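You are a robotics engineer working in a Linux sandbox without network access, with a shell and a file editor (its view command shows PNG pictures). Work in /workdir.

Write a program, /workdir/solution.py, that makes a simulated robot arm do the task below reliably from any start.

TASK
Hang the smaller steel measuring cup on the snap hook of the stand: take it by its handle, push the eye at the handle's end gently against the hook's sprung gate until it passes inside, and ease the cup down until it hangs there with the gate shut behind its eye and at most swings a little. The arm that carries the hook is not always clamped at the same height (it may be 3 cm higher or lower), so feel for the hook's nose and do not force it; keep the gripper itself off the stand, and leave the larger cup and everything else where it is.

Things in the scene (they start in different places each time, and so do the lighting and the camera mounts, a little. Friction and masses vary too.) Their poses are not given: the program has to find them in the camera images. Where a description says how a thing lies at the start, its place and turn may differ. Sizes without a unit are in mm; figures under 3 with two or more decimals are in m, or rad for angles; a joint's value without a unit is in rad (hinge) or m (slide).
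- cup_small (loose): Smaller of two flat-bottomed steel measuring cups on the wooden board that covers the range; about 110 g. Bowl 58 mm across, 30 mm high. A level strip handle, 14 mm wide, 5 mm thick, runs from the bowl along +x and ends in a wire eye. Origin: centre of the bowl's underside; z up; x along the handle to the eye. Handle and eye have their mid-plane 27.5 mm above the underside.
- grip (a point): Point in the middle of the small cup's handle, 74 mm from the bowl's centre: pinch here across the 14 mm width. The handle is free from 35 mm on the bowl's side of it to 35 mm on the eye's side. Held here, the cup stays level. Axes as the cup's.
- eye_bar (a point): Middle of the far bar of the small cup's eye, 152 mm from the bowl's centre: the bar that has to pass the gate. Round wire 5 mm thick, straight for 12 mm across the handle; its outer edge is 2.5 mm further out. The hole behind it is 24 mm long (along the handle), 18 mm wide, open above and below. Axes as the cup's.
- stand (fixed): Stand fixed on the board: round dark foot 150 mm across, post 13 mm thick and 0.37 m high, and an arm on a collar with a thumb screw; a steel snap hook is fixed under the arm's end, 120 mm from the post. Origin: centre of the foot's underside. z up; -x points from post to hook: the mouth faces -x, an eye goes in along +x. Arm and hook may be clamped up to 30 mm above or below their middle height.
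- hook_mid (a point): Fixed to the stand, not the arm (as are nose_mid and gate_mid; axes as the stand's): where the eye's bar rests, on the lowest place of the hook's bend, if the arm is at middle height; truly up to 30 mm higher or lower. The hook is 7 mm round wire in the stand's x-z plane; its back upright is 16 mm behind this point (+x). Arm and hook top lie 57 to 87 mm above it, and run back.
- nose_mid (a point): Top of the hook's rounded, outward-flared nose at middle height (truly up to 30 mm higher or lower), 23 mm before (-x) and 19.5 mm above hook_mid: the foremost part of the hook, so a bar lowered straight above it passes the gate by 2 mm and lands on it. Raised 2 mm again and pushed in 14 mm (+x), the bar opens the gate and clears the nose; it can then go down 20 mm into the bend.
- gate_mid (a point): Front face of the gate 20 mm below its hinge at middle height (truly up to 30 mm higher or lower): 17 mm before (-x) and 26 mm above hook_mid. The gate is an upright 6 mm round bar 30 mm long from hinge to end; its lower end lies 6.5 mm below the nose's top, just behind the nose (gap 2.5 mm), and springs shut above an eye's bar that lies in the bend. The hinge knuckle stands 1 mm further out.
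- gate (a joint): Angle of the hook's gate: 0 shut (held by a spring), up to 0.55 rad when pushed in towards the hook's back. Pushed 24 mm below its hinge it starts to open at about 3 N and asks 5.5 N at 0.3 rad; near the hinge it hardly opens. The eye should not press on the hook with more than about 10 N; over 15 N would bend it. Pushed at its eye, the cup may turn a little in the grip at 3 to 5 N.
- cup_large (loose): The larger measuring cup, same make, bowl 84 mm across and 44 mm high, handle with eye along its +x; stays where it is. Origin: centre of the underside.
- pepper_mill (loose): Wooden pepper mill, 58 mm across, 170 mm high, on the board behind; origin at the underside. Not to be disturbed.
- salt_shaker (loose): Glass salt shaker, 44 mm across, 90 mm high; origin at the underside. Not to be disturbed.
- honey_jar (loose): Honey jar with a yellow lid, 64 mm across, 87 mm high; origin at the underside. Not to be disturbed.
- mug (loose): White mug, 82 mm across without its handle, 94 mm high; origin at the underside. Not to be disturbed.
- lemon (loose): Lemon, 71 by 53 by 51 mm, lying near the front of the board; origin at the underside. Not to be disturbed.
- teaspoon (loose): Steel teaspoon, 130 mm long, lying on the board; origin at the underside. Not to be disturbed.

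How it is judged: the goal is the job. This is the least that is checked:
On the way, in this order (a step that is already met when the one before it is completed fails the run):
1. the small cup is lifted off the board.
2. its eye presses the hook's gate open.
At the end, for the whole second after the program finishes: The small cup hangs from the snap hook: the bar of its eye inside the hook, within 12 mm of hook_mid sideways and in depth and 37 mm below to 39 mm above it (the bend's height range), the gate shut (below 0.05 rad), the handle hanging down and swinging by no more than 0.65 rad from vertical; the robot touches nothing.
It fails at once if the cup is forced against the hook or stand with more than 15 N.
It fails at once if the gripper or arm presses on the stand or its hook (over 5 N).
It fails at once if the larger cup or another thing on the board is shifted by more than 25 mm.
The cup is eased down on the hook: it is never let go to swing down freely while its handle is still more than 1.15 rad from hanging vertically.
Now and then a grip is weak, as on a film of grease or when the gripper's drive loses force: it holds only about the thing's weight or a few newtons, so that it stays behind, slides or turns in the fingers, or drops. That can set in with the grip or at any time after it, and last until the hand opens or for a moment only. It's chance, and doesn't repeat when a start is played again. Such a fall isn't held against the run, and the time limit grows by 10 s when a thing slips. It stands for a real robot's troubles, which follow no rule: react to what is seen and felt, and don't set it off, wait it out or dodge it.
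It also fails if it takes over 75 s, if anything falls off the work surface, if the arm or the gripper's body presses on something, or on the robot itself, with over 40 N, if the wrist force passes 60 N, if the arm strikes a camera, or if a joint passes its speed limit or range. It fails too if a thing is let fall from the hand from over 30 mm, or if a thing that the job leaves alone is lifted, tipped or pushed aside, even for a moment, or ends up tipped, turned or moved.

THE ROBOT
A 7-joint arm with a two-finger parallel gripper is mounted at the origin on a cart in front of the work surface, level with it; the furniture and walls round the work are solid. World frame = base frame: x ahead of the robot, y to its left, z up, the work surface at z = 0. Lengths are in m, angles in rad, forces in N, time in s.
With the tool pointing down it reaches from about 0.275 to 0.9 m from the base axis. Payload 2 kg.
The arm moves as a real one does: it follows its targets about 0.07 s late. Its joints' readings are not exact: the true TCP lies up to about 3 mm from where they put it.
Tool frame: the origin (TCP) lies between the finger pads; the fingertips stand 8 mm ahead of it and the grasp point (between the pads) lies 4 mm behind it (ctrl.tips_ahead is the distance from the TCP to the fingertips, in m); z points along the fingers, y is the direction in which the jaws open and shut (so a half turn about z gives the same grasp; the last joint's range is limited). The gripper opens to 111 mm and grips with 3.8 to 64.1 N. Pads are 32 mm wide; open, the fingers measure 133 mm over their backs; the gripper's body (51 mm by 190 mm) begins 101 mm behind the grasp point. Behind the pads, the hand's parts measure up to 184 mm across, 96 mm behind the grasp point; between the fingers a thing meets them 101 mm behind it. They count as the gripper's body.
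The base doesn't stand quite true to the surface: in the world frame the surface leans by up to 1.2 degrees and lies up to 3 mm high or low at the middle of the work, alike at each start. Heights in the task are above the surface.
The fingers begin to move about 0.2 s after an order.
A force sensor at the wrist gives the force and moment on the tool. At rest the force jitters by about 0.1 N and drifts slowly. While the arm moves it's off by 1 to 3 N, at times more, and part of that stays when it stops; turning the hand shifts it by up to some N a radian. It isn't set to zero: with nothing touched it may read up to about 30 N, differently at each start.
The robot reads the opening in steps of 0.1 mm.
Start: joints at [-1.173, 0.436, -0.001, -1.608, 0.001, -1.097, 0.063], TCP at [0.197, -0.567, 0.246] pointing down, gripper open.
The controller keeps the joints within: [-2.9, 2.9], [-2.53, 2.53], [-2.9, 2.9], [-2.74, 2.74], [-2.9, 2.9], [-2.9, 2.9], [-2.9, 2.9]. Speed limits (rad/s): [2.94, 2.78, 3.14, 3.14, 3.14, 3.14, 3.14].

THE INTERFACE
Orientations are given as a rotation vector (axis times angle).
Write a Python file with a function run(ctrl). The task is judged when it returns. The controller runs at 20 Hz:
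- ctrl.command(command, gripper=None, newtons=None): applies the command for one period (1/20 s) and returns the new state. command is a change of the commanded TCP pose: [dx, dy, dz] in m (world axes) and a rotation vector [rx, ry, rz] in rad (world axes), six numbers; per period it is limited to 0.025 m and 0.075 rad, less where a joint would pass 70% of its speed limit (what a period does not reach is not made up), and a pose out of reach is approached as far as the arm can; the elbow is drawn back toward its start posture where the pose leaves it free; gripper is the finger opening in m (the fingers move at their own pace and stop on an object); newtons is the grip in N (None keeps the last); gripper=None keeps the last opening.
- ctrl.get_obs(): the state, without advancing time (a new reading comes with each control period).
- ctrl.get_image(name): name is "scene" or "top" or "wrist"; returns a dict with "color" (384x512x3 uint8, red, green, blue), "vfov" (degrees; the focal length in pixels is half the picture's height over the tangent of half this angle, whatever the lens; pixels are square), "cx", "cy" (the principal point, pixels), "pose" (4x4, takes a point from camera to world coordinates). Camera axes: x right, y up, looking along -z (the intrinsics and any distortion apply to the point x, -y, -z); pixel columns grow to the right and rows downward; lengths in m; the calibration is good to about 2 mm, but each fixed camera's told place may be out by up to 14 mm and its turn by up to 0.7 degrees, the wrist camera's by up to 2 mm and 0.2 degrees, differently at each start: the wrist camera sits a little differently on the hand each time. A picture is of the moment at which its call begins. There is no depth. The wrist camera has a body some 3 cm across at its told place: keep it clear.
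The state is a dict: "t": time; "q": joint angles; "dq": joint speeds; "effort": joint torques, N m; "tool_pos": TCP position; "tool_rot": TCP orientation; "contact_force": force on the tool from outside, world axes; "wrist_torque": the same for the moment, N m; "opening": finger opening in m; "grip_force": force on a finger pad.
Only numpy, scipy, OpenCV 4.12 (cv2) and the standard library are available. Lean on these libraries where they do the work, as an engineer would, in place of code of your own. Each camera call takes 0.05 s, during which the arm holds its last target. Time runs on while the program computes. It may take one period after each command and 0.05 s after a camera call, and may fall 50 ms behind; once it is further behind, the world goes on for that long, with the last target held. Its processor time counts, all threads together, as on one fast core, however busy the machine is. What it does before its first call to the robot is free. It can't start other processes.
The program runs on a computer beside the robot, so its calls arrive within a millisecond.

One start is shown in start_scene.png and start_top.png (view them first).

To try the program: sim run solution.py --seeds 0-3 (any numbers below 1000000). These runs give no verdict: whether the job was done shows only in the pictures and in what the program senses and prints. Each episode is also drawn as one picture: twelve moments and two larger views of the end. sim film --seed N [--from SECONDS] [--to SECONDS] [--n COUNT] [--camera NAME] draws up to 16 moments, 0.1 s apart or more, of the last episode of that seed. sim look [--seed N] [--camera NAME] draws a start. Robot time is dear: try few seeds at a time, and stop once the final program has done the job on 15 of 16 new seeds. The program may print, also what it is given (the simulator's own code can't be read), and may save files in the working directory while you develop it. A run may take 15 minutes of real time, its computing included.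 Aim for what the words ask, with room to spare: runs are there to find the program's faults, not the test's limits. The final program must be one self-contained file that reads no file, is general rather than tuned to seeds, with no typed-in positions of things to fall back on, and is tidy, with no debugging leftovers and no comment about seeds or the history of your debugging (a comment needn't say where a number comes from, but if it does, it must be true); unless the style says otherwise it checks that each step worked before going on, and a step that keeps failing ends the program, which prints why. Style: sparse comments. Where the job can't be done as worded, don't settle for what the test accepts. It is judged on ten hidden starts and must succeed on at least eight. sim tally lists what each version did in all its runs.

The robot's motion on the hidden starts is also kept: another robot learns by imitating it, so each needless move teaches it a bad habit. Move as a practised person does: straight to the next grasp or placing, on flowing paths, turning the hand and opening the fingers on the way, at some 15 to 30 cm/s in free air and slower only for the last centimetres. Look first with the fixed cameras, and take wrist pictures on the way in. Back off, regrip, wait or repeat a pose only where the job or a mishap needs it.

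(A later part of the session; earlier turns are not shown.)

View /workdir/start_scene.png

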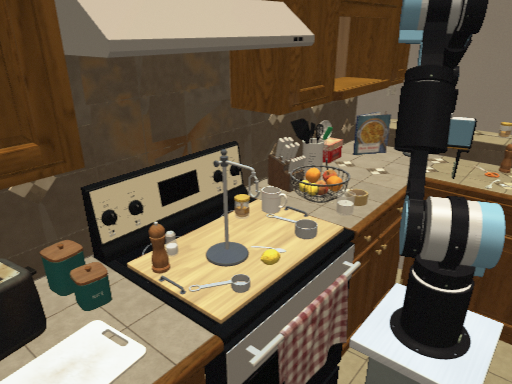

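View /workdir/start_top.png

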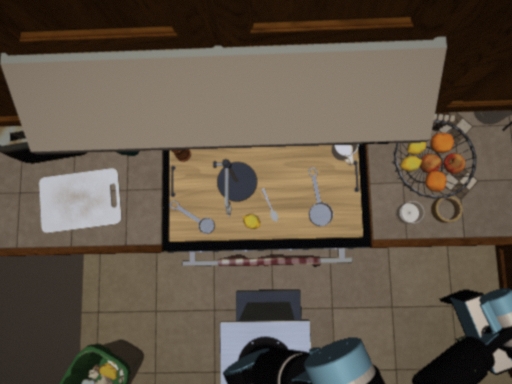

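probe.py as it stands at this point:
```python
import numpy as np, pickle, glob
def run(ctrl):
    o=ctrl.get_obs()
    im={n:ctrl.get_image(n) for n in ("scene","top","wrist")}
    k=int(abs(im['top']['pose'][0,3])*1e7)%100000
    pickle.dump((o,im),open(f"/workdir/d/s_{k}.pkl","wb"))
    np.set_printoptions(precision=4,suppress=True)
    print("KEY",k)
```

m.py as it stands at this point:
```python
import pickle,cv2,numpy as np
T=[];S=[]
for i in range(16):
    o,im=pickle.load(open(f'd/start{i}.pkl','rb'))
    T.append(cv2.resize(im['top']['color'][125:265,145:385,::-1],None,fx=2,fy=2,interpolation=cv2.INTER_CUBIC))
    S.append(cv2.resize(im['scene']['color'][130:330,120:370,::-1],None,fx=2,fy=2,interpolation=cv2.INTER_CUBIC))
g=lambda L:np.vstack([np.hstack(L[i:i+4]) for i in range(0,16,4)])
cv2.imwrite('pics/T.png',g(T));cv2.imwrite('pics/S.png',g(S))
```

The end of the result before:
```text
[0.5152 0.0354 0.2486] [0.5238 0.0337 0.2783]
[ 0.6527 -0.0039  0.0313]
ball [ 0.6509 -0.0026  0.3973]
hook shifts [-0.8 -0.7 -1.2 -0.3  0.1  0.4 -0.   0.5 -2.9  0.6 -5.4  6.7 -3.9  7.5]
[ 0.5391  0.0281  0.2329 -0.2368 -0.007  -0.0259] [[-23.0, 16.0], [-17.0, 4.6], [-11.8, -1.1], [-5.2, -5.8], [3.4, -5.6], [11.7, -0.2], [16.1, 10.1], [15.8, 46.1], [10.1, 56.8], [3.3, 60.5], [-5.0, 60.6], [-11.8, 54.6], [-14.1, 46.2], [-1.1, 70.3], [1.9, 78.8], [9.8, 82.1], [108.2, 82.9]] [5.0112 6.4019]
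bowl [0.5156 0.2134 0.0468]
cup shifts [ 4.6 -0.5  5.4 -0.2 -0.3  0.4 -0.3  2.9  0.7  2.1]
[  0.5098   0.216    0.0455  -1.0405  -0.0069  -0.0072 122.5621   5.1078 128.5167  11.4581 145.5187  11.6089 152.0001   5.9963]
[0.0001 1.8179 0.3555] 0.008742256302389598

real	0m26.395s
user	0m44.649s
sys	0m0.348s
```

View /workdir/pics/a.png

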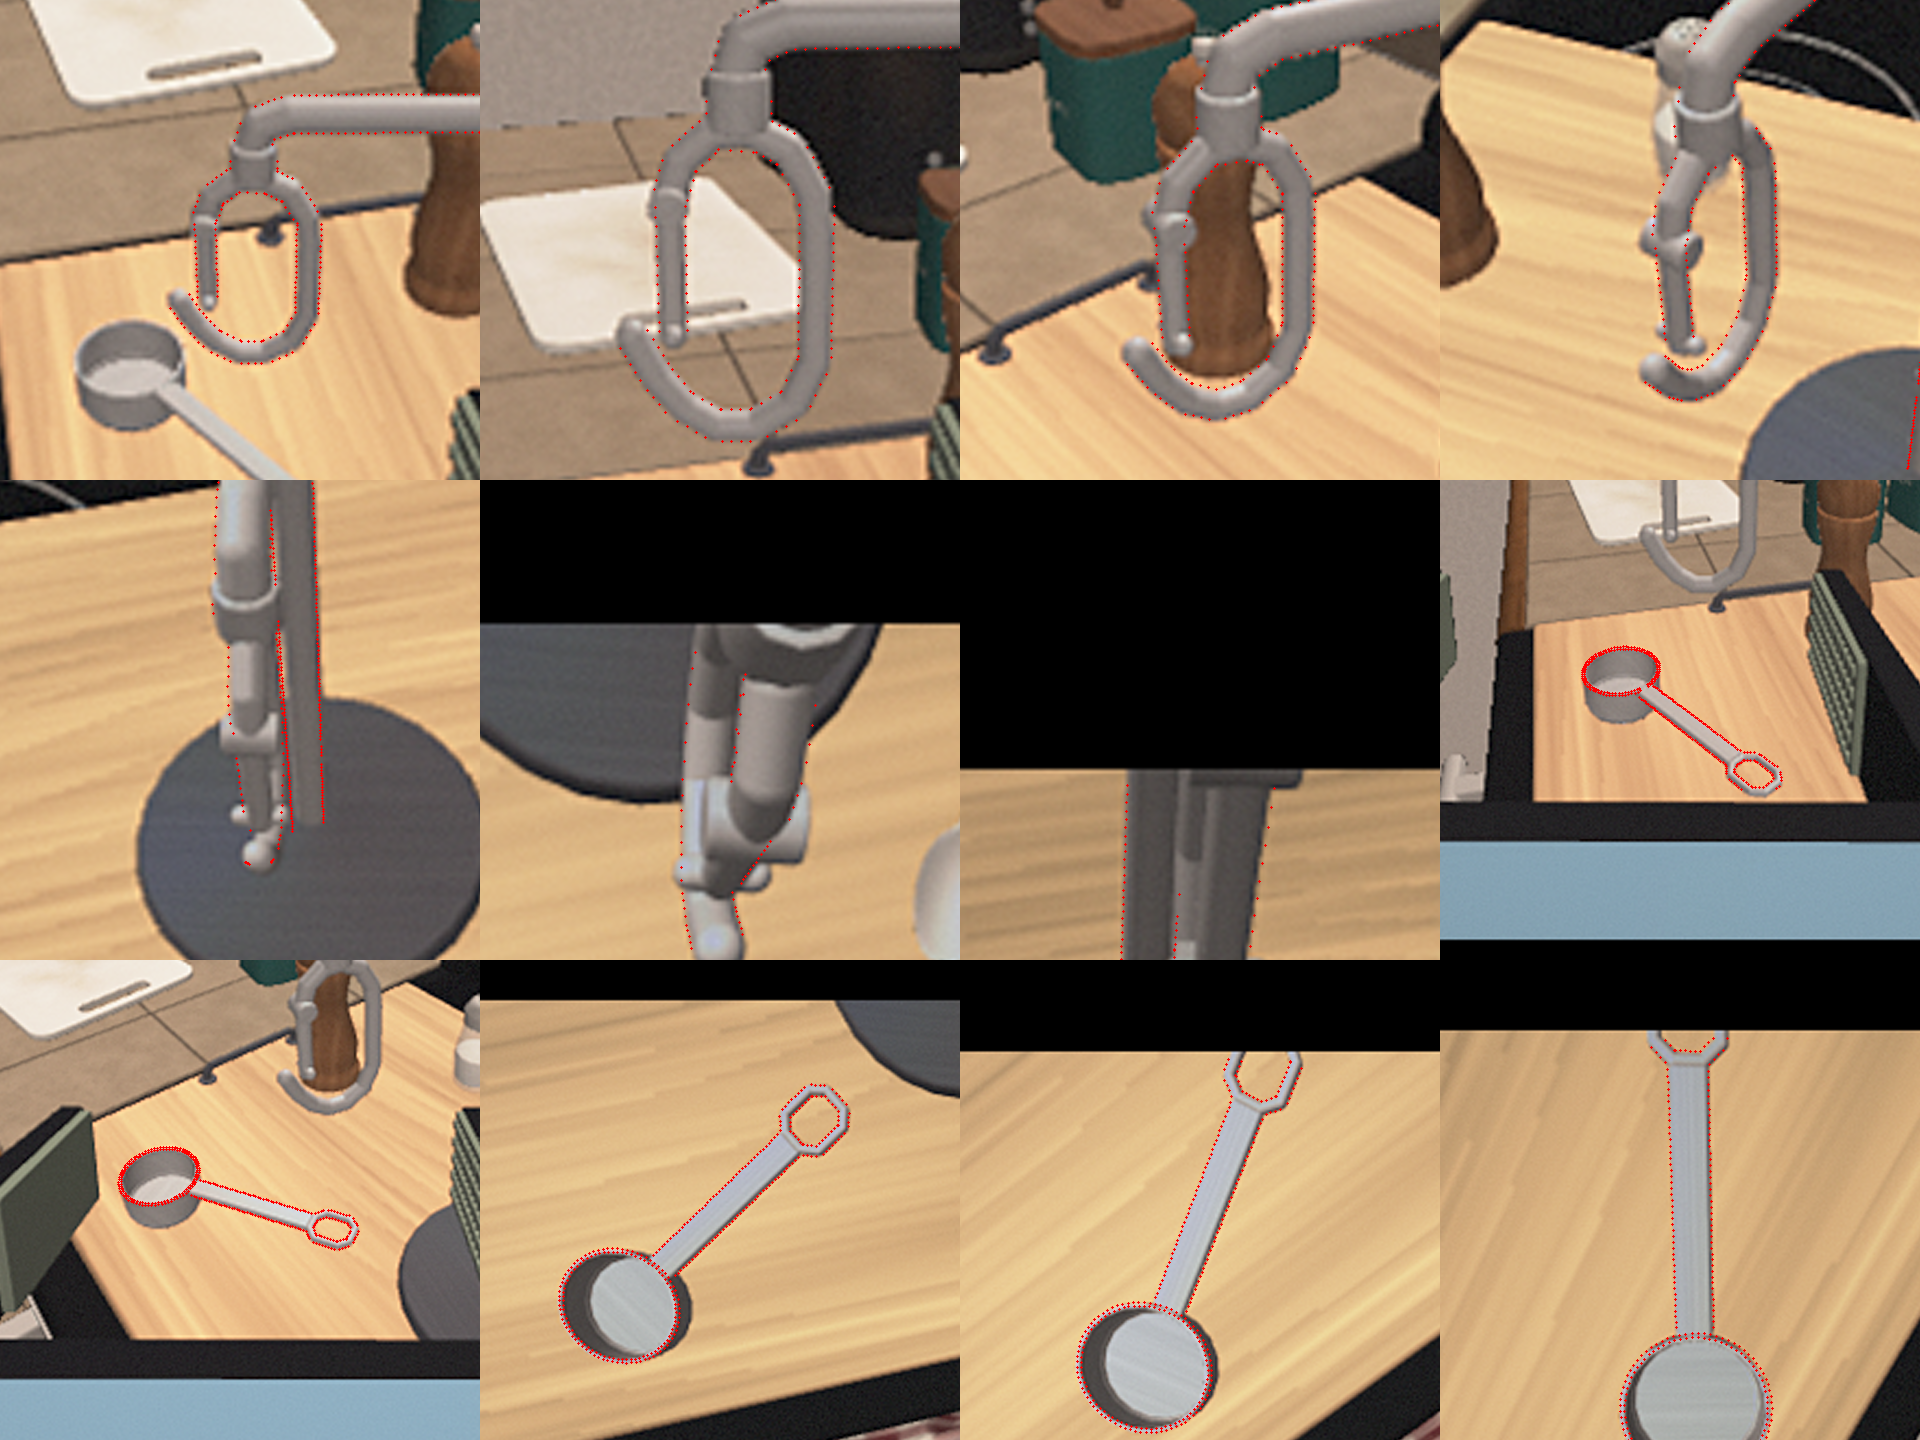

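```bash
cd /workdir; sim run probe.py --seeds 16-39 | grep -E "^seed|KEY" | paste - - | awk '{gsub(":","",$2); print "mv d/s_"$NF".pkl d/start"$2".pkl"}' | sh
cat > p1.py <<'E'
"""Hang the small measuring cup on the stand's snap hook.

A pose is [x, y, z, yaw, pitch]; a positive pitch raises the +x end.
"""
from functools import cached_property

import cv2
import numpy as np
from scipy.interpolate import BSpline
from scipy.optimize import least_squares
from scipy.spatial.distance import cdist
from scipy.spatial.transform import Rotation

cv2.setNumThreads(1)

MM = 1e-3
DT = 0.05
UP = np.array([0.0, 0.0, 1.0])

SEARCH_AREA = np.array([[0.30, -0.50], [0.95, 0.50]])
BOARD_THICKNESS = 20 * MM
HANDLE_HEIGHT = 27.5 * MM
FOOT_HEIGHT = 10 * MM
HOOK_HEIGHT = 240 * MM
HOOK_TO_POST = 120 * MM
GRIP_TO_BOWL = 74 * MM
GRIP_TO_BAR = 78 * MM


class Failure(Exception):
    """A step did not work."""


# Geometry

def axes(pose):
    cy, sy, cp, sp = np.cos(pose[3]), np.sin(pose[3]), np.cos(pose[4]), np.sin(pose[4])
    return np.array([[cy * cp, -sy, -cy * sp], [sy * cp, cy, -sy * sp], [sp, 0.0, cp]])


def place(pose, points):
    return pose[:3] + np.asarray(points) @ axes(pose).T


def moved(pose, x=0.0, y=0.0, z=0.0):
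    return np.r_[place(pose, [x, y, z]), pose[3:]]


def unit(v):
    return v / (np.linalg.norm(v, axis=-1, keepdims=True) + 1e-12)


def wrap(angle):
    return (angle + np.pi) % (2 * np.pi) - np.pi


def grid(*ranges):
    return np.stack(np.meshgrid(*ranges, indexing="ij"), -1).reshape(-1, len(ranges))


def span(half, count):
    return np.linspace(-half, half, count)


class Wire:
    """A shape of round bars, given as (corners, radius, sample spacing), and balls; all in mm."""

    def __init__(self, bars, balls=()):
        rows = []
        for corners, radius, spacing in bars:
            corners = np.array(corners, float)
            for a, b in zip(corners, corners[1:]):
                n = max(1, round(np.linalg.norm(b - a) / spacing))
                rows += [np.r_[a + (b - a) * (i + 0.5) / n, radius, unit(b - a)] for i in range(n)]
        for centre, radius in balls:
            rows += [np.r_[centre, radius, np.cos(a), np.sin(a), 0] for a in np.arange(8) * np.pi / 8]
        rows = np.array(rows)
        self.centres, self.radii, self.tangents = rows[:, :3] * MM, rows[:, 3] * MM, rows[:, 4:]

    def outline(self, pose, view):
        """Points and outward normals of the silhouette, in the shape's own frame."""
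        camera = (view.position - pose[:3]) @ axes(pose)
        rays = self.centres - camera
        side = unit(np.cross(self.tangents, rays))
        points = np.vstack([self.centres + s * side * self.radii[:, None] for s in (1, -1)])
        miss = (rays ** 2).sum(1) - (unit(points - camera) @ rays.T) ** 2
        free = (miss > (0.93 * self.radii) ** 2).all(1)
        return points[free], np.vstack([side, -side])[free]


def circle(x, z, radius):
    return [(x + radius * np.cos(a), radius * np.sin(a), z) for a in np.linspace(0, 2 * np.pi, 33)]


def upright(*corners):
    return [(x, 0, z) for x, z in corners]


# The cup's origin is its grip point, the hook's the bar's resting place, the foot's its top.
EYE_BARS = [([(49, 5, 0), (54.5, 11.5, 0), (72, 11.5, 0), (78, 6, 0), (78, -6, 0),
              (72, -11.5, 0), (54.5, -11.5, 0), (49, -5, 0), (49, 5, 0)], 2.5, 2.5)]
EYE = Wire(EYE_BARS + [([(24, y, 0), (48, y, 0)], 2.5, 2) for y in (-4.5, -1.5, 1.5, 4.5)])
CUP = Wire(EYE_BARS + [([(-42, y, 0), (48, y, 0)], 2.5, 5) for y in (-4.5, -1.5, 1.5, 4.5)]
           + [(circle(-74, 2.5, 28.7), 0.3, 6)])
HOOK_BARS = [(upright((-23, 16), (-17, 4.6), (-11.8, -1.1), (-4.8, -5.8), (3.6, -5.8), (11.7, -0.2),
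                      (16, 10), (16, 46), (10.1, 56.8), (3.3, 60.5), (-5, 60.5), (-11.8, 54.6),
                      (-14, 46)), 3.5, 2.5),
             (upright((-14, 46), (-14, 16)), 3, 2.5)]
HOOK = Wire(HOOK_BARS + [(upright((-1, 70), (1.9, 78.8), (9.8, 82.2), (60, 82.2)), 5, 2.5),
                         ([(-14, -6, 46), (-14, 6, 46)], 4, 4)], balls=[((-23, 0, 16), 3.5)])
HOOK_AND_ARM = Wire(HOOK_BARS + [(upright((-1, 64), (1.9, 78.8), (9.8, 82.2), (108, 82.2)), 5, 2.5)])
POST = Wire([(upright((0, 10), (0, 355)), 6.5, 8)], balls=[((0, 0, 366), 9)])
FOOT = Wire([(circle(0, 0, 74.5), 0.3, 8)])


# Vision

class View:
    """One picture with its camera model."""

    def __init__(self, shot, rows=384):
        self.rgb = shot["color"][:rows]
        self.position, self.rotation = shot["pose"][:3, 3], shot["pose"][:3, :3]
        self.focal = shot["color"].shape[0] / 2 / np.tan(np.radians(shot["vfov"]) / 2)
        self.centre = np.array([shot["cx"], shot["cy"]])

    def project(self, points):
        c = (points - self.position) @ self.rotation
        return self.centre + c[..., :2] * [self.focal, -self.focal] / np.maximum(-c[..., 2:], 1e-3)

    @staticmethod
    def sample(image, pixels):
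        return cv2.remap(image, pixels.astype(np.float32), None, cv2.INTER_LINEAR)

    @cached_property
    def tensor(self):
        """Colour structure tensor, weighted towards hue, which best tells steel from wood."""
        lab = cv2.cvtColor(self.rgb, cv2.COLOR_RGB2LAB).astype(np.float32)
        lab = cv2.GaussianBlur(lab, (3, 3), 0.5)
        gx, gy = (cv2.Scharr(lab, cv2.CV_32F, *d, scale=1 / 32) for d in ((1, 0), (0, 1)))
        weights = np.float32([[0.15, 2.0, 2.0]])
        return cv2.merge([cv2.transform(m, weights) for m in (gx * gx, gx * gy, gy * gy)])

    def edge_strength(self, pixels, normals):
        """Contrast across each outline point, for pixels shaped (candidates, points, 2)."""
        t, (nx, ny) = self.sample(self.tensor, pixels), normals.T.astype(np.float32)
        return np.sqrt(np.maximum(t[..., 0] * nx * nx + t[..., 1] * 2 * nx * ny + t[..., 2] * ny * ny, 0))

    def outline(self, shape, pose, margin=2):
        points, normals = shape.outline(pose, self)
        pixels = self.project(place(pose, points))
        normals = unit(self.project(place(pose, points + 1e-4 * normals)) - pixels)
        seen = ((pixels > margin) & (pixels < np.array(self.rgb.shape[1::-1]) - 1 - margin)).all(1)
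        return points[seen], pixels[seen], normals[seen]

    def search(self, shape, poses, shifts):
        """The pose, out of all poses moved by all shifts, whose outline lies best on edges."""
        best = (0.0, poses[0])
        for pose in poses:
            points, _, normals = self.outline(shape, pose, margin=-15)
            if len(points) < 10:
                continue
            strength = self.edge_strength(self.project(place(pose, points) + shifts[:, None]), normals)
            scores = (strength / (strength + 6)).mean(1)
            if scores.max() > best[0]:
                best = (scores.max(), pose + np.r_[shifts[scores.argmax()], 0, 0])
        return best[1]

    def match(self, shape, pose, reach):
        """Outline points, their normals, the edge found within reach of each, and which have one."""
        points, pixels, normals = self.outline(shape, pose, margin=reach + 1)
        if not len(points):
            return points, normals, pixels, np.zeros(0, bool)
        steps = np.arange(-reach - 1, reach + 1.5)
        strength = self.edge_strength(pixels + steps[:, None, None] * normals, normals)
        before, here, after = strength[:-2], strength[1:-1], strength[2:]
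        peaks = here * (here >= before) * (here >= after) / (1 + (steps[1:-1, None] / reach) ** 2)
        at = peaks.argmax(0), np.arange(len(points))
        fine = 0.5 * (after - before)[at] / np.maximum((2 * here - before - after)[at], 1e-3)
        return points, normals, pixels + (steps[at[0] + 1] + fine)[:, None] * normals, peaks[at] > 2.5

    def support(self, shape, pose):
        """The share of the visible outline that lies on an edge."""
        points, _, edges, found = self.match(shape, pose, 2)
        near = np.linalg.norm(self.project(place(pose, points)) - edges, axis=1) < 1.2
        return (found & near).sum() / max(len(points), 30)

    def plan_view(self, height, cell):
        """World xy of each cell at this height, and how grey and bright it is beside the wood."""
        x, y = (np.arange(a, b, cell) for a, b in SEARCH_AREA.T)
        cells = grid(x, y, [height]).reshape(len(x), len(y), 3)
        rgb = self.sample(self.rgb, self.project(cells)).astype(np.float32) + 4
        warmth, light = np.log(rgb[..., 0] / rgb[..., 2]), rgb[..., 1]
        middle = np.s_[len(x) // 4:2 * len(x) // 3, len(y) // 4:3 * len(y) // 4]
        grey = np.clip((np.median(warmth[middle]) - warmth - 0.08) / 0.3, 0, 1)
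        return cells, grey, light / np.median(light[middle])


def fit(shape, views, start, prior, sigma, reaches=(4, 2, 2), to_pose=lambda p: p):
    """Refine parameters so that the shape's outline lies on the edges in all views."""
    params = start
    for reach in reaches:
        matches = [(view, *view.match(shape, to_pose(params), reach)) for view in views]

        def residuals(p):
            pose = to_pose(p)
            misses = [((view.project(place(pose, points)) - edges) * normals).sum(1)[found]
                      for view, points, normals, edges, found in matches]
            misses = np.concatenate(misses)
            return np.r_[misses / (1 + (misses / 0.6) ** 2) ** 0.35, (p - prior) / sigma]

        params = least_squares(residuals, params, method="lm", x_scale=sigma, ftol=1e-2).x
    return params


def disc_score(inside, outside, radius, cell):
    """How well a disc of this radius is filled by one map while the ring round it is free of the other."""
    n = int((radius + 14 * MM) / cell) + 1
    r = np.hypot(*np.mgrid[-n:n + 1, -n:n + 1]) * cell
    disc, ring = np.float32(r < radius - 2 * MM), np.float32(abs(r - radius - 9 * MM) < 4 * MM)
    return cv2.filter2D(inside, -1, disc / disc.sum()) - cv2.filter2D(outside, -1, ring / ring.sum())


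def find_cup(top):
    """The small cup: a steel disc of the right size with a strip running out of it."""
    cell = 3 * MM
    cells, grey, light = top.plan_view(BOARD_THICKNESS + HANDLE_HEIGHT, cell)
    steel = grey * np.clip((light - 0.35) / 0.2, 0, 1)
    bowls = disc_score(steel, steel, 29 * MM, cell)
    yaws = np.radians(np.arange(0, 360, 2))
    along, across = np.c_[np.cos(yaws), np.sin(yaws)], np.c_[-np.sin(yaws), np.cos(yaws)]
    rays = along[:, None] * np.arange(40, 126, 3)[:, None] * MM / cell
    best = (0.0, None)
    for peak in np.argwhere((bowls > 0.4) & (bowls == cv2.dilate(bowls, np.ones((11, 11))))):
        left, strip, right = (top.sample(steel, (peak + rays + across[:, None] * side / cell)[..., ::-1])
                              for side in (15 * MM, 0, -15 * MM))
        handles = (strip - np.maximum(left, right)).mean(1)
        score = bowls[tuple(peak)] ** 2 * handles.max()
        if score > best[0]:
            best = (score, np.r_[cells[tuple(peak)], yaws[handles.argmax()], 0])
    DEBUG("cup score", best[0])
    if best[0] < 0.18:
        raise Failure("the small cup is not in sight")
    return moved(best[1], x=GRIP_TO_BOWL)


def hook_poses(foot, yaws, rises):
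    return [moved(np.r_[foot[:3], yaw, 0], x=-HOOK_TO_POST, z=HOOK_HEIGHT - FOOT_HEIGHT + rise)
            for yaw, rise in grid(yaws, rises)]


def find_hook(top, scene):
    """The hook as the top camera places it, at the height that the scene camera sees."""
    cell = 5 * MM
    cells, grey, light = scene.plan_view(BOARD_THICKNESS + FOOT_HEIGHT, cell)
    dark = np.clip((0.8 - light) / 0.15, 0, 1)
    feet = disc_score(dark * grey, dark, 75 * MM, cell)
    if feet.max() < 0.35:
        raise Failure("the stand is not in sight")
    foot = np.r_[cells.reshape(-1, 3)[feet.argmax()], 0, 0]
    flat = np.array([0.02, 0.02, 1e-4, 1e-3, 1e-3])

    foot_top = top.search(FOOT, [foot], grid(span(0.075, 51), span(0.075, 51), [0]))
    foot_top = fit(FOOT, [top], foot_top, foot_top, flat, (2,))
    foot = fit(FOOT, [scene], foot, foot, flat, (3, 2))
    post = fit(POST, [scene], foot, foot, np.array([0.002, 0.002, 0.003, 1e-3, 0.03]), (3, 2))
    foot[:3] = place(post, [0, 0, 0.3]) - 0.3 * UP

    yaws = np.arctan2(foot[1], foot[0]) + span(0.72, 25)
    slack = grid(span(0.006, 5), span(0.009, 7), [0])
    yaw = top.search(HOOK_AND_ARM, hook_poses(foot_top, yaws, [0]), slack)[3]
    side = scene.search(HOOK_AND_ARM, hook_poses(foot, yaw + span(0.15, 7), [0]), grid([0], [0], span(0.036, 37)))
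    rise = side[2] - foot[2] - HOOK_HEIGHT + FOOT_HEIGHT
    hook = top.search(HOOK_AND_ARM, hook_poses(foot_top, (yaw + side[3]) / 2 + span(0.04, 5), [rise]), slack)
    DEBUG("stand", feet.max().round(2), (foot_top - foot)[:3], np.array([yaw, side[3], rise]), hook, side=side, foot_top=foot_top)
    return hook
E
cat > t1.py <<'E'
import pickle,time,numpy as np,cv2,p1
from p1 import *
np.set_printoptions(precision=3,suppress=True,linewidth=200)
K={}
def D(*a,**k): print(*[round(float(x),2) if isinstance(x,np.floating) else x for x in a],end=' ');K.update(k)
p1.DEBUG=D
T=[];S=[]
def draw(v,box,k,items):
    o=cv2.resize(v.rgb[box[0]:box[1],box[2]:box[3],::-1],None,fx=k,fy=k,interpolation=cv2.INTER_CUBIC)
    for s,p in items:
        for q in v.outline(s,p)[1]:
            x,y=((q-[box[2],box[0]]+.5)*k).astype(int)
            if 0<=y<o.shape[0] and 0<=x<o.shape[1]:o[y,x]=(0,0,255)
    return o
for i in range(40):
    o,im=pickle.load(open(f'd/start{i}.pkl','rb'));t=time.process_time();top,sc=View(im['top']),View(im['scene']);print(i,end=' ')
    c=find_cup(top);h=find_hook(top,sc);print(c[:2],'rel',round(wrap(c[3]-np.arctan2(c[1],c[0])),2),round(h[3]-np.arctan2(h[1],h[0]),2),'d',np.hypot(*(c-h)[:2]).round(3),round(time.process_time()-t,2))
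    T.append(draw(top,(125,265,145,385),1.7,[(CUP,c),(HOOK_AND_ARM,h),(FOOT,K['foot_top'])]))
    u,v=sc.project(K['side'][:3]).astype(int);S.append(draw(sc,(v-45,v+15,u-42,u+18),4,[(HOOK_AND_ARM,K['side'])]))
g=lambda L,n:np.vstack([np.hstack(L[i:i+n]) for i in range(0,40,n)])
cv2.imwrite('pics/T.png',g(T,5));cv2.imwrite('pics/S.png',g(S,8))
E
OPENBLAS_NUM_THREADS=1 python3 t1.py
```

View /workdir/pics/T.png

View /workdir/pics/S.png

```text
0 cup score 0.83 stand 0.96 [ 0.027 -0.006  0.002] [-0.271 -0.271  0.014] [ 0.615  0.136  0.274 -0.251  0.   ] [0.592 0.288] rel 2.2 -0.47 d 0.154 0.2
1 cup score 0.87 stand 0.95 [-0.006 -0.     0.001] [ 0.194  0.194 -0.02 ] [0.573 0.113 0.24  0.214 0.   ] [ 0.521 -0.203] rel 0.41 0.02 d 0.321 0.09
2 cup score 0.86 stand 0.91 [ 0.033 -0.033 -0.001] [-0.21  -0.21  -0.008] [ 0.557 -0.062  0.252 -0.19   0.   ] [ 0.594 -0.186] rel -0.32 -0.08 d 0.129 0.1
3 cup score 0.85 stand 0.78 [-0.012 -0.017  0.002] [ 0.01   0.06  -0.024] [ 0.5   -0.124  0.236  0.035  0.   ] [0.564 0.208] rel 0.35 0.28 d 0.337 0.09
4 cup score 0.85 stand 0.8 [-0.016  0.004  0.003] [-0.224 -0.174  0.004] [ 0.627  0.002  0.264 -0.239  0.   ] [0.501 0.179] rel -1.91 -0.24 d 0.217 0.09
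5 cup score 0.83 stand 0.81 [-0.012 -0.009  0.004] [-0.117 -0.067 -0.03 ] [ 0.627  0.148  0.23  -0.092  0.   ] [0.522 0.167] rel 2.45 -0.32 d 0.106 0.1
6 cup score 0.87 stand 0.69 [-0.03  -0.006  0.   ] [-0.061 -0.011  0.026] [ 0.588 -0.083  0.286 -0.036  0.   ] [ 0.535 -0.256] rel 0.59 0.1 d 0.181 0.09
7 cup score 0.84 stand 0.89 [ 0.023 -0.015  0.002] [-0.141 -0.141 -0.02 ] [ 0.607  0.076  0.24  -0.121  0.   ] [ 0.575 -0.2  ] rel -1.86 -0.24 d 0.277 0.09
8 cup score 0.84 stand 0.68 [-0.023  0.011 -0.002] [0.156 0.156 0.02 ] [ 0.611 -0.064  0.28   0.176  0.   ] [0.551 0.239] rel 0.57 0.28 d 0.31 0.09
9 cup score 0.85 stand 0.63 [ 0.029 -0.014  0.005] [0.166 0.116 0.012] [0.662 0.056 0.272 0.161 0.   ] [ 0.544 -0.157] rel 1.68 0.08 d 0.244 0.09
10 cup score 0.88 stand 0.81 [0.001 0.001 0.003] [-0.222 -0.172 -0.002] [ 0.655 -0.008  0.258 -0.197  0.   ] [0.536 0.251] rel -0.51 -0.18 d 0.285 0.09
11 cup score 0.84 stand 0.87 [-0.019 -0.005  0.004] [-0.238 -0.188 -0.028] [ 0.517  0.029  0.232 -0.193  0.   ] [0.526 0.147] rel -1.32 -0.25 d 0.118 0.1
12 cup score 0.84 stand 0.75 [-0.005  0.015  0.001] [-0.134 -0.134 -0.012] [ 0.604 -0.016  0.248 -0.174  0.   ] [ 0.51  -0.296] rel -0.84 -0.15 d 0.296 0.09
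13 cup score 0.82 stand 0.82 [0.021 0.015 0.002] [-0.136 -0.136 -0.026] [ 0.621  0.066  0.234 -0.136  0.   ] [0.483 0.306] rel 1.43 -0.24 d 0.276 0.09
14 cup score 0.84 stand 0.71 [ 0.005 -0.011  0.004] [0.207 0.157 0.004] [0.63  0.081 0.264 0.202 0.   ] [ 0.529 -0.093] rel 1.85 0.07 d 0.202 0.09
15 cup score 0.86 stand 0.91 [ 0.026 -0.006  0.002] [-0.225 -0.225 -0.004] [ 0.617 -0.05   0.256 -0.205  0.   ] [0.536 0.256] rel -0.45 -0.12 d 0.317 0.09
16 cup score 0.84 stand 0.91 [ 0.013 -0.049 -0.002] [-0.077 -0.077 -0.008] [ 0.595 -0.045  0.252 -0.057  0.   ] [ 0.564 -0.239] rel -2.99 0.02 d 0.196 0.08
17 cup score 0.86 stand 0.83 [-0.035 -0.003  0.002] [-0.087 -0.037 -0.02 ] [ 0.529 -0.05   0.24  -0.082  0.   ] [ 0.514 -0.229] rel 0.56 0.01 d 0.179 0.09
18 cup score 0.84 stand 0.95 [0.018 0.001 0.002] [-0.193 -0.243  0.02 ] [ 0.608  0.106  0.28  -0.218  0.   ] [ 0.542 -0.239] rel 0.38 -0.39 d 0.351 0.1
19 cup score 0.62 stand 0.96 [ 0.018 -0.007  0.003] [-0.225 -0.225 -0.018] [ 0.579  0.197  0.242 -0.185  0.   ] [ 0.45  -0.263] rel -2.05 -0.51 d 0.478 0.09
20 cup score 0.82 stand 0.75 [-0.011  0.012 -0.003] [ 0.035  0.035 -0.008] [ 0.606 -0.092  0.252  0.015  0.   ] [ 0.491 -0.148] rel 3.08 0.17 d 0.127 0.09
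21 cup score 0.55 stand 0.84 [ 0.008  0.023 -0.001] [-0.194 -0.194  0.006] [ 0.56   0.001  0.266 -0.214  0.   ] [0.481 0.358] rel 1.73 -0.22 d 0.366 0.09
22 cup score 0.86 stand 0.81 [ 0.025 -0.03   0.002] [ 0.118  0.068 -0.01 ] [ 0.621 -0.036  0.25   0.113  0.   ] [ 0.513 -0.152] rel -1.53 0.17 d 0.158 0.09
23 cup score 0.84 stand 0.91 [ 0.015 -0.017  0.005] [-0.2   -0.2    0.006] [ 0.59   0.123  0.266 -0.16   0.   ] [ 0.568 -0.231] rel -0.14 -0.36 d 0.354 0.09
24 cup score 0.84 stand 0.84 [-0.018  0.001  0.005] [0.013 0.013 0.002] [ 0.553  0.097  0.262 -0.007  0.   ] [0.491 0.171] rel -2.81 -0.18 d 0.097 0.08
25 cup score 0.84 stand 0.88 [ 0.008 -0.004  0.001] [-0.05  -0.1   -0.036] [ 0.572  0.056  0.224 -0.055  0.   ] [0.522 0.235] rel -0.67 -0.15 d 0.186 0.08
26 cup score 0.87 stand 0.94 [-0.007 -0.029 -0.   ] [0.09  0.09  0.008] [ 0.562 -0.017  0.268  0.09   0.   ] [ 0.521 -0.224] rel 0.44 0.12 d 0.212 0.08
27 cup score 0.83 stand 0.9 [ 0.007 -0.024  0.004] [-0.068 -0.068  0.02 ] [ 0.564  0.028  0.28  -0.068  0.   ] [ 0.55  -0.184] rel 1.37 -0.12 d 0.213 0.09
28 cup score 0.69 stand 0.89 [ 0.024 -0.024 -0.001] [-0.184 -0.284 -0.036] [ 0.586  0.087  0.224 -0.214  0.   ] [0.612 0.181] rel 0.73 -0.36 d 0.098 0.09
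29 cup score 0.81 stand 0.82 [-0.024  0.018  0.   ] [-0.103 -0.103 -0.026] [ 0.54  -0.075  0.234 -0.103  0.   ] [0.52  0.207] rel -0.73 0.04 d 0.283 0.09
30 cup score 0.81 stand 0.78 [-0.021 -0.004  0.003] [0.064 0.064 0.016] [ 0.59  -0.091  0.276  0.064  0.   ] [0.496 0.153] rel 2.35 0.22 d 0.261 0.08
31 cup score 0.83 stand 0.71 [ 0.001 -0.001  0.001] [-0.057 -0.007  0.008] [ 0.653 -0.134  0.268 -0.052  0.   ] [ 0.555 -0.202] rel 0.73 0.15 d 0.12 0.09
32 cup score 0.87 stand 0.79 [-0.004  0.033  0.002] [-0.102 -0.052  0.01 ] [ 0.591 -0.028  0.27  -0.077  0.   ] [0.489 0.288] rel 1.07 -0.03 d 0.332 0.09
33 cup score 0.85 stand 0.91 [0.014 0.003 0.002] [-0.121 -0.121 -0.006] [ 0.603  0.11   0.254 -0.101  0.   ] [0.52  0.182] rel 0.89 -0.28 d 0.11 0.09
34 cup score 0.86 stand 0.77 [-0.028 -0.015 -0.   ] [ 0.11   0.11  -0.002] [ 0.585 -0.024  0.258  0.07   0.   ] [ 0.487 -0.228] rel -1.45 0.11 d 0.226 0.08
35 cup score 0.85 stand 0.83 [-0.005  0.019  0.003] [ 0.23   0.23  -0.026] [0.578 0.072 0.234 0.23  0.   ] [ 0.493 -0.238] rel -1.4 0.11 d 0.322 0.1
36 cup score 0.86 stand 0.85 [ 0.014 -0.025  0.002] [-0.028 -0.078  0.004] [ 0.595  0.05   0.264 -0.033  0.   ] [ 0.531 -0.269] rel 0.26 -0.12 d 0.326 0.09
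37 cup score 0.85 stand 0.79 [-0.004  0.008  0.003] [ 0.121  0.121 -0.012] [ 0.579 -0.043  0.248  0.101  0.   ] [0.498 0.202] rel 1.74 0.17 d 0.258 0.09
38 cup score 0.83 stand 0.77 [0.01  0.023 0.003] [0.096 0.046 0.026] [ 0.539 -0.076  0.286  0.091  0.   ] [ 0.481 -0.285] rel -1.49 0.23 d 0.216 0.09
39 cup score 0.65 stand 0.87 [-0.013  0.     0.001] [-0.105 -0.105  0.002] [ 0.574  0.072  0.262 -0.085  0.   ] [ 0.442 -0.314] rel -2.49 -0.21 d 0.408 0.08
```

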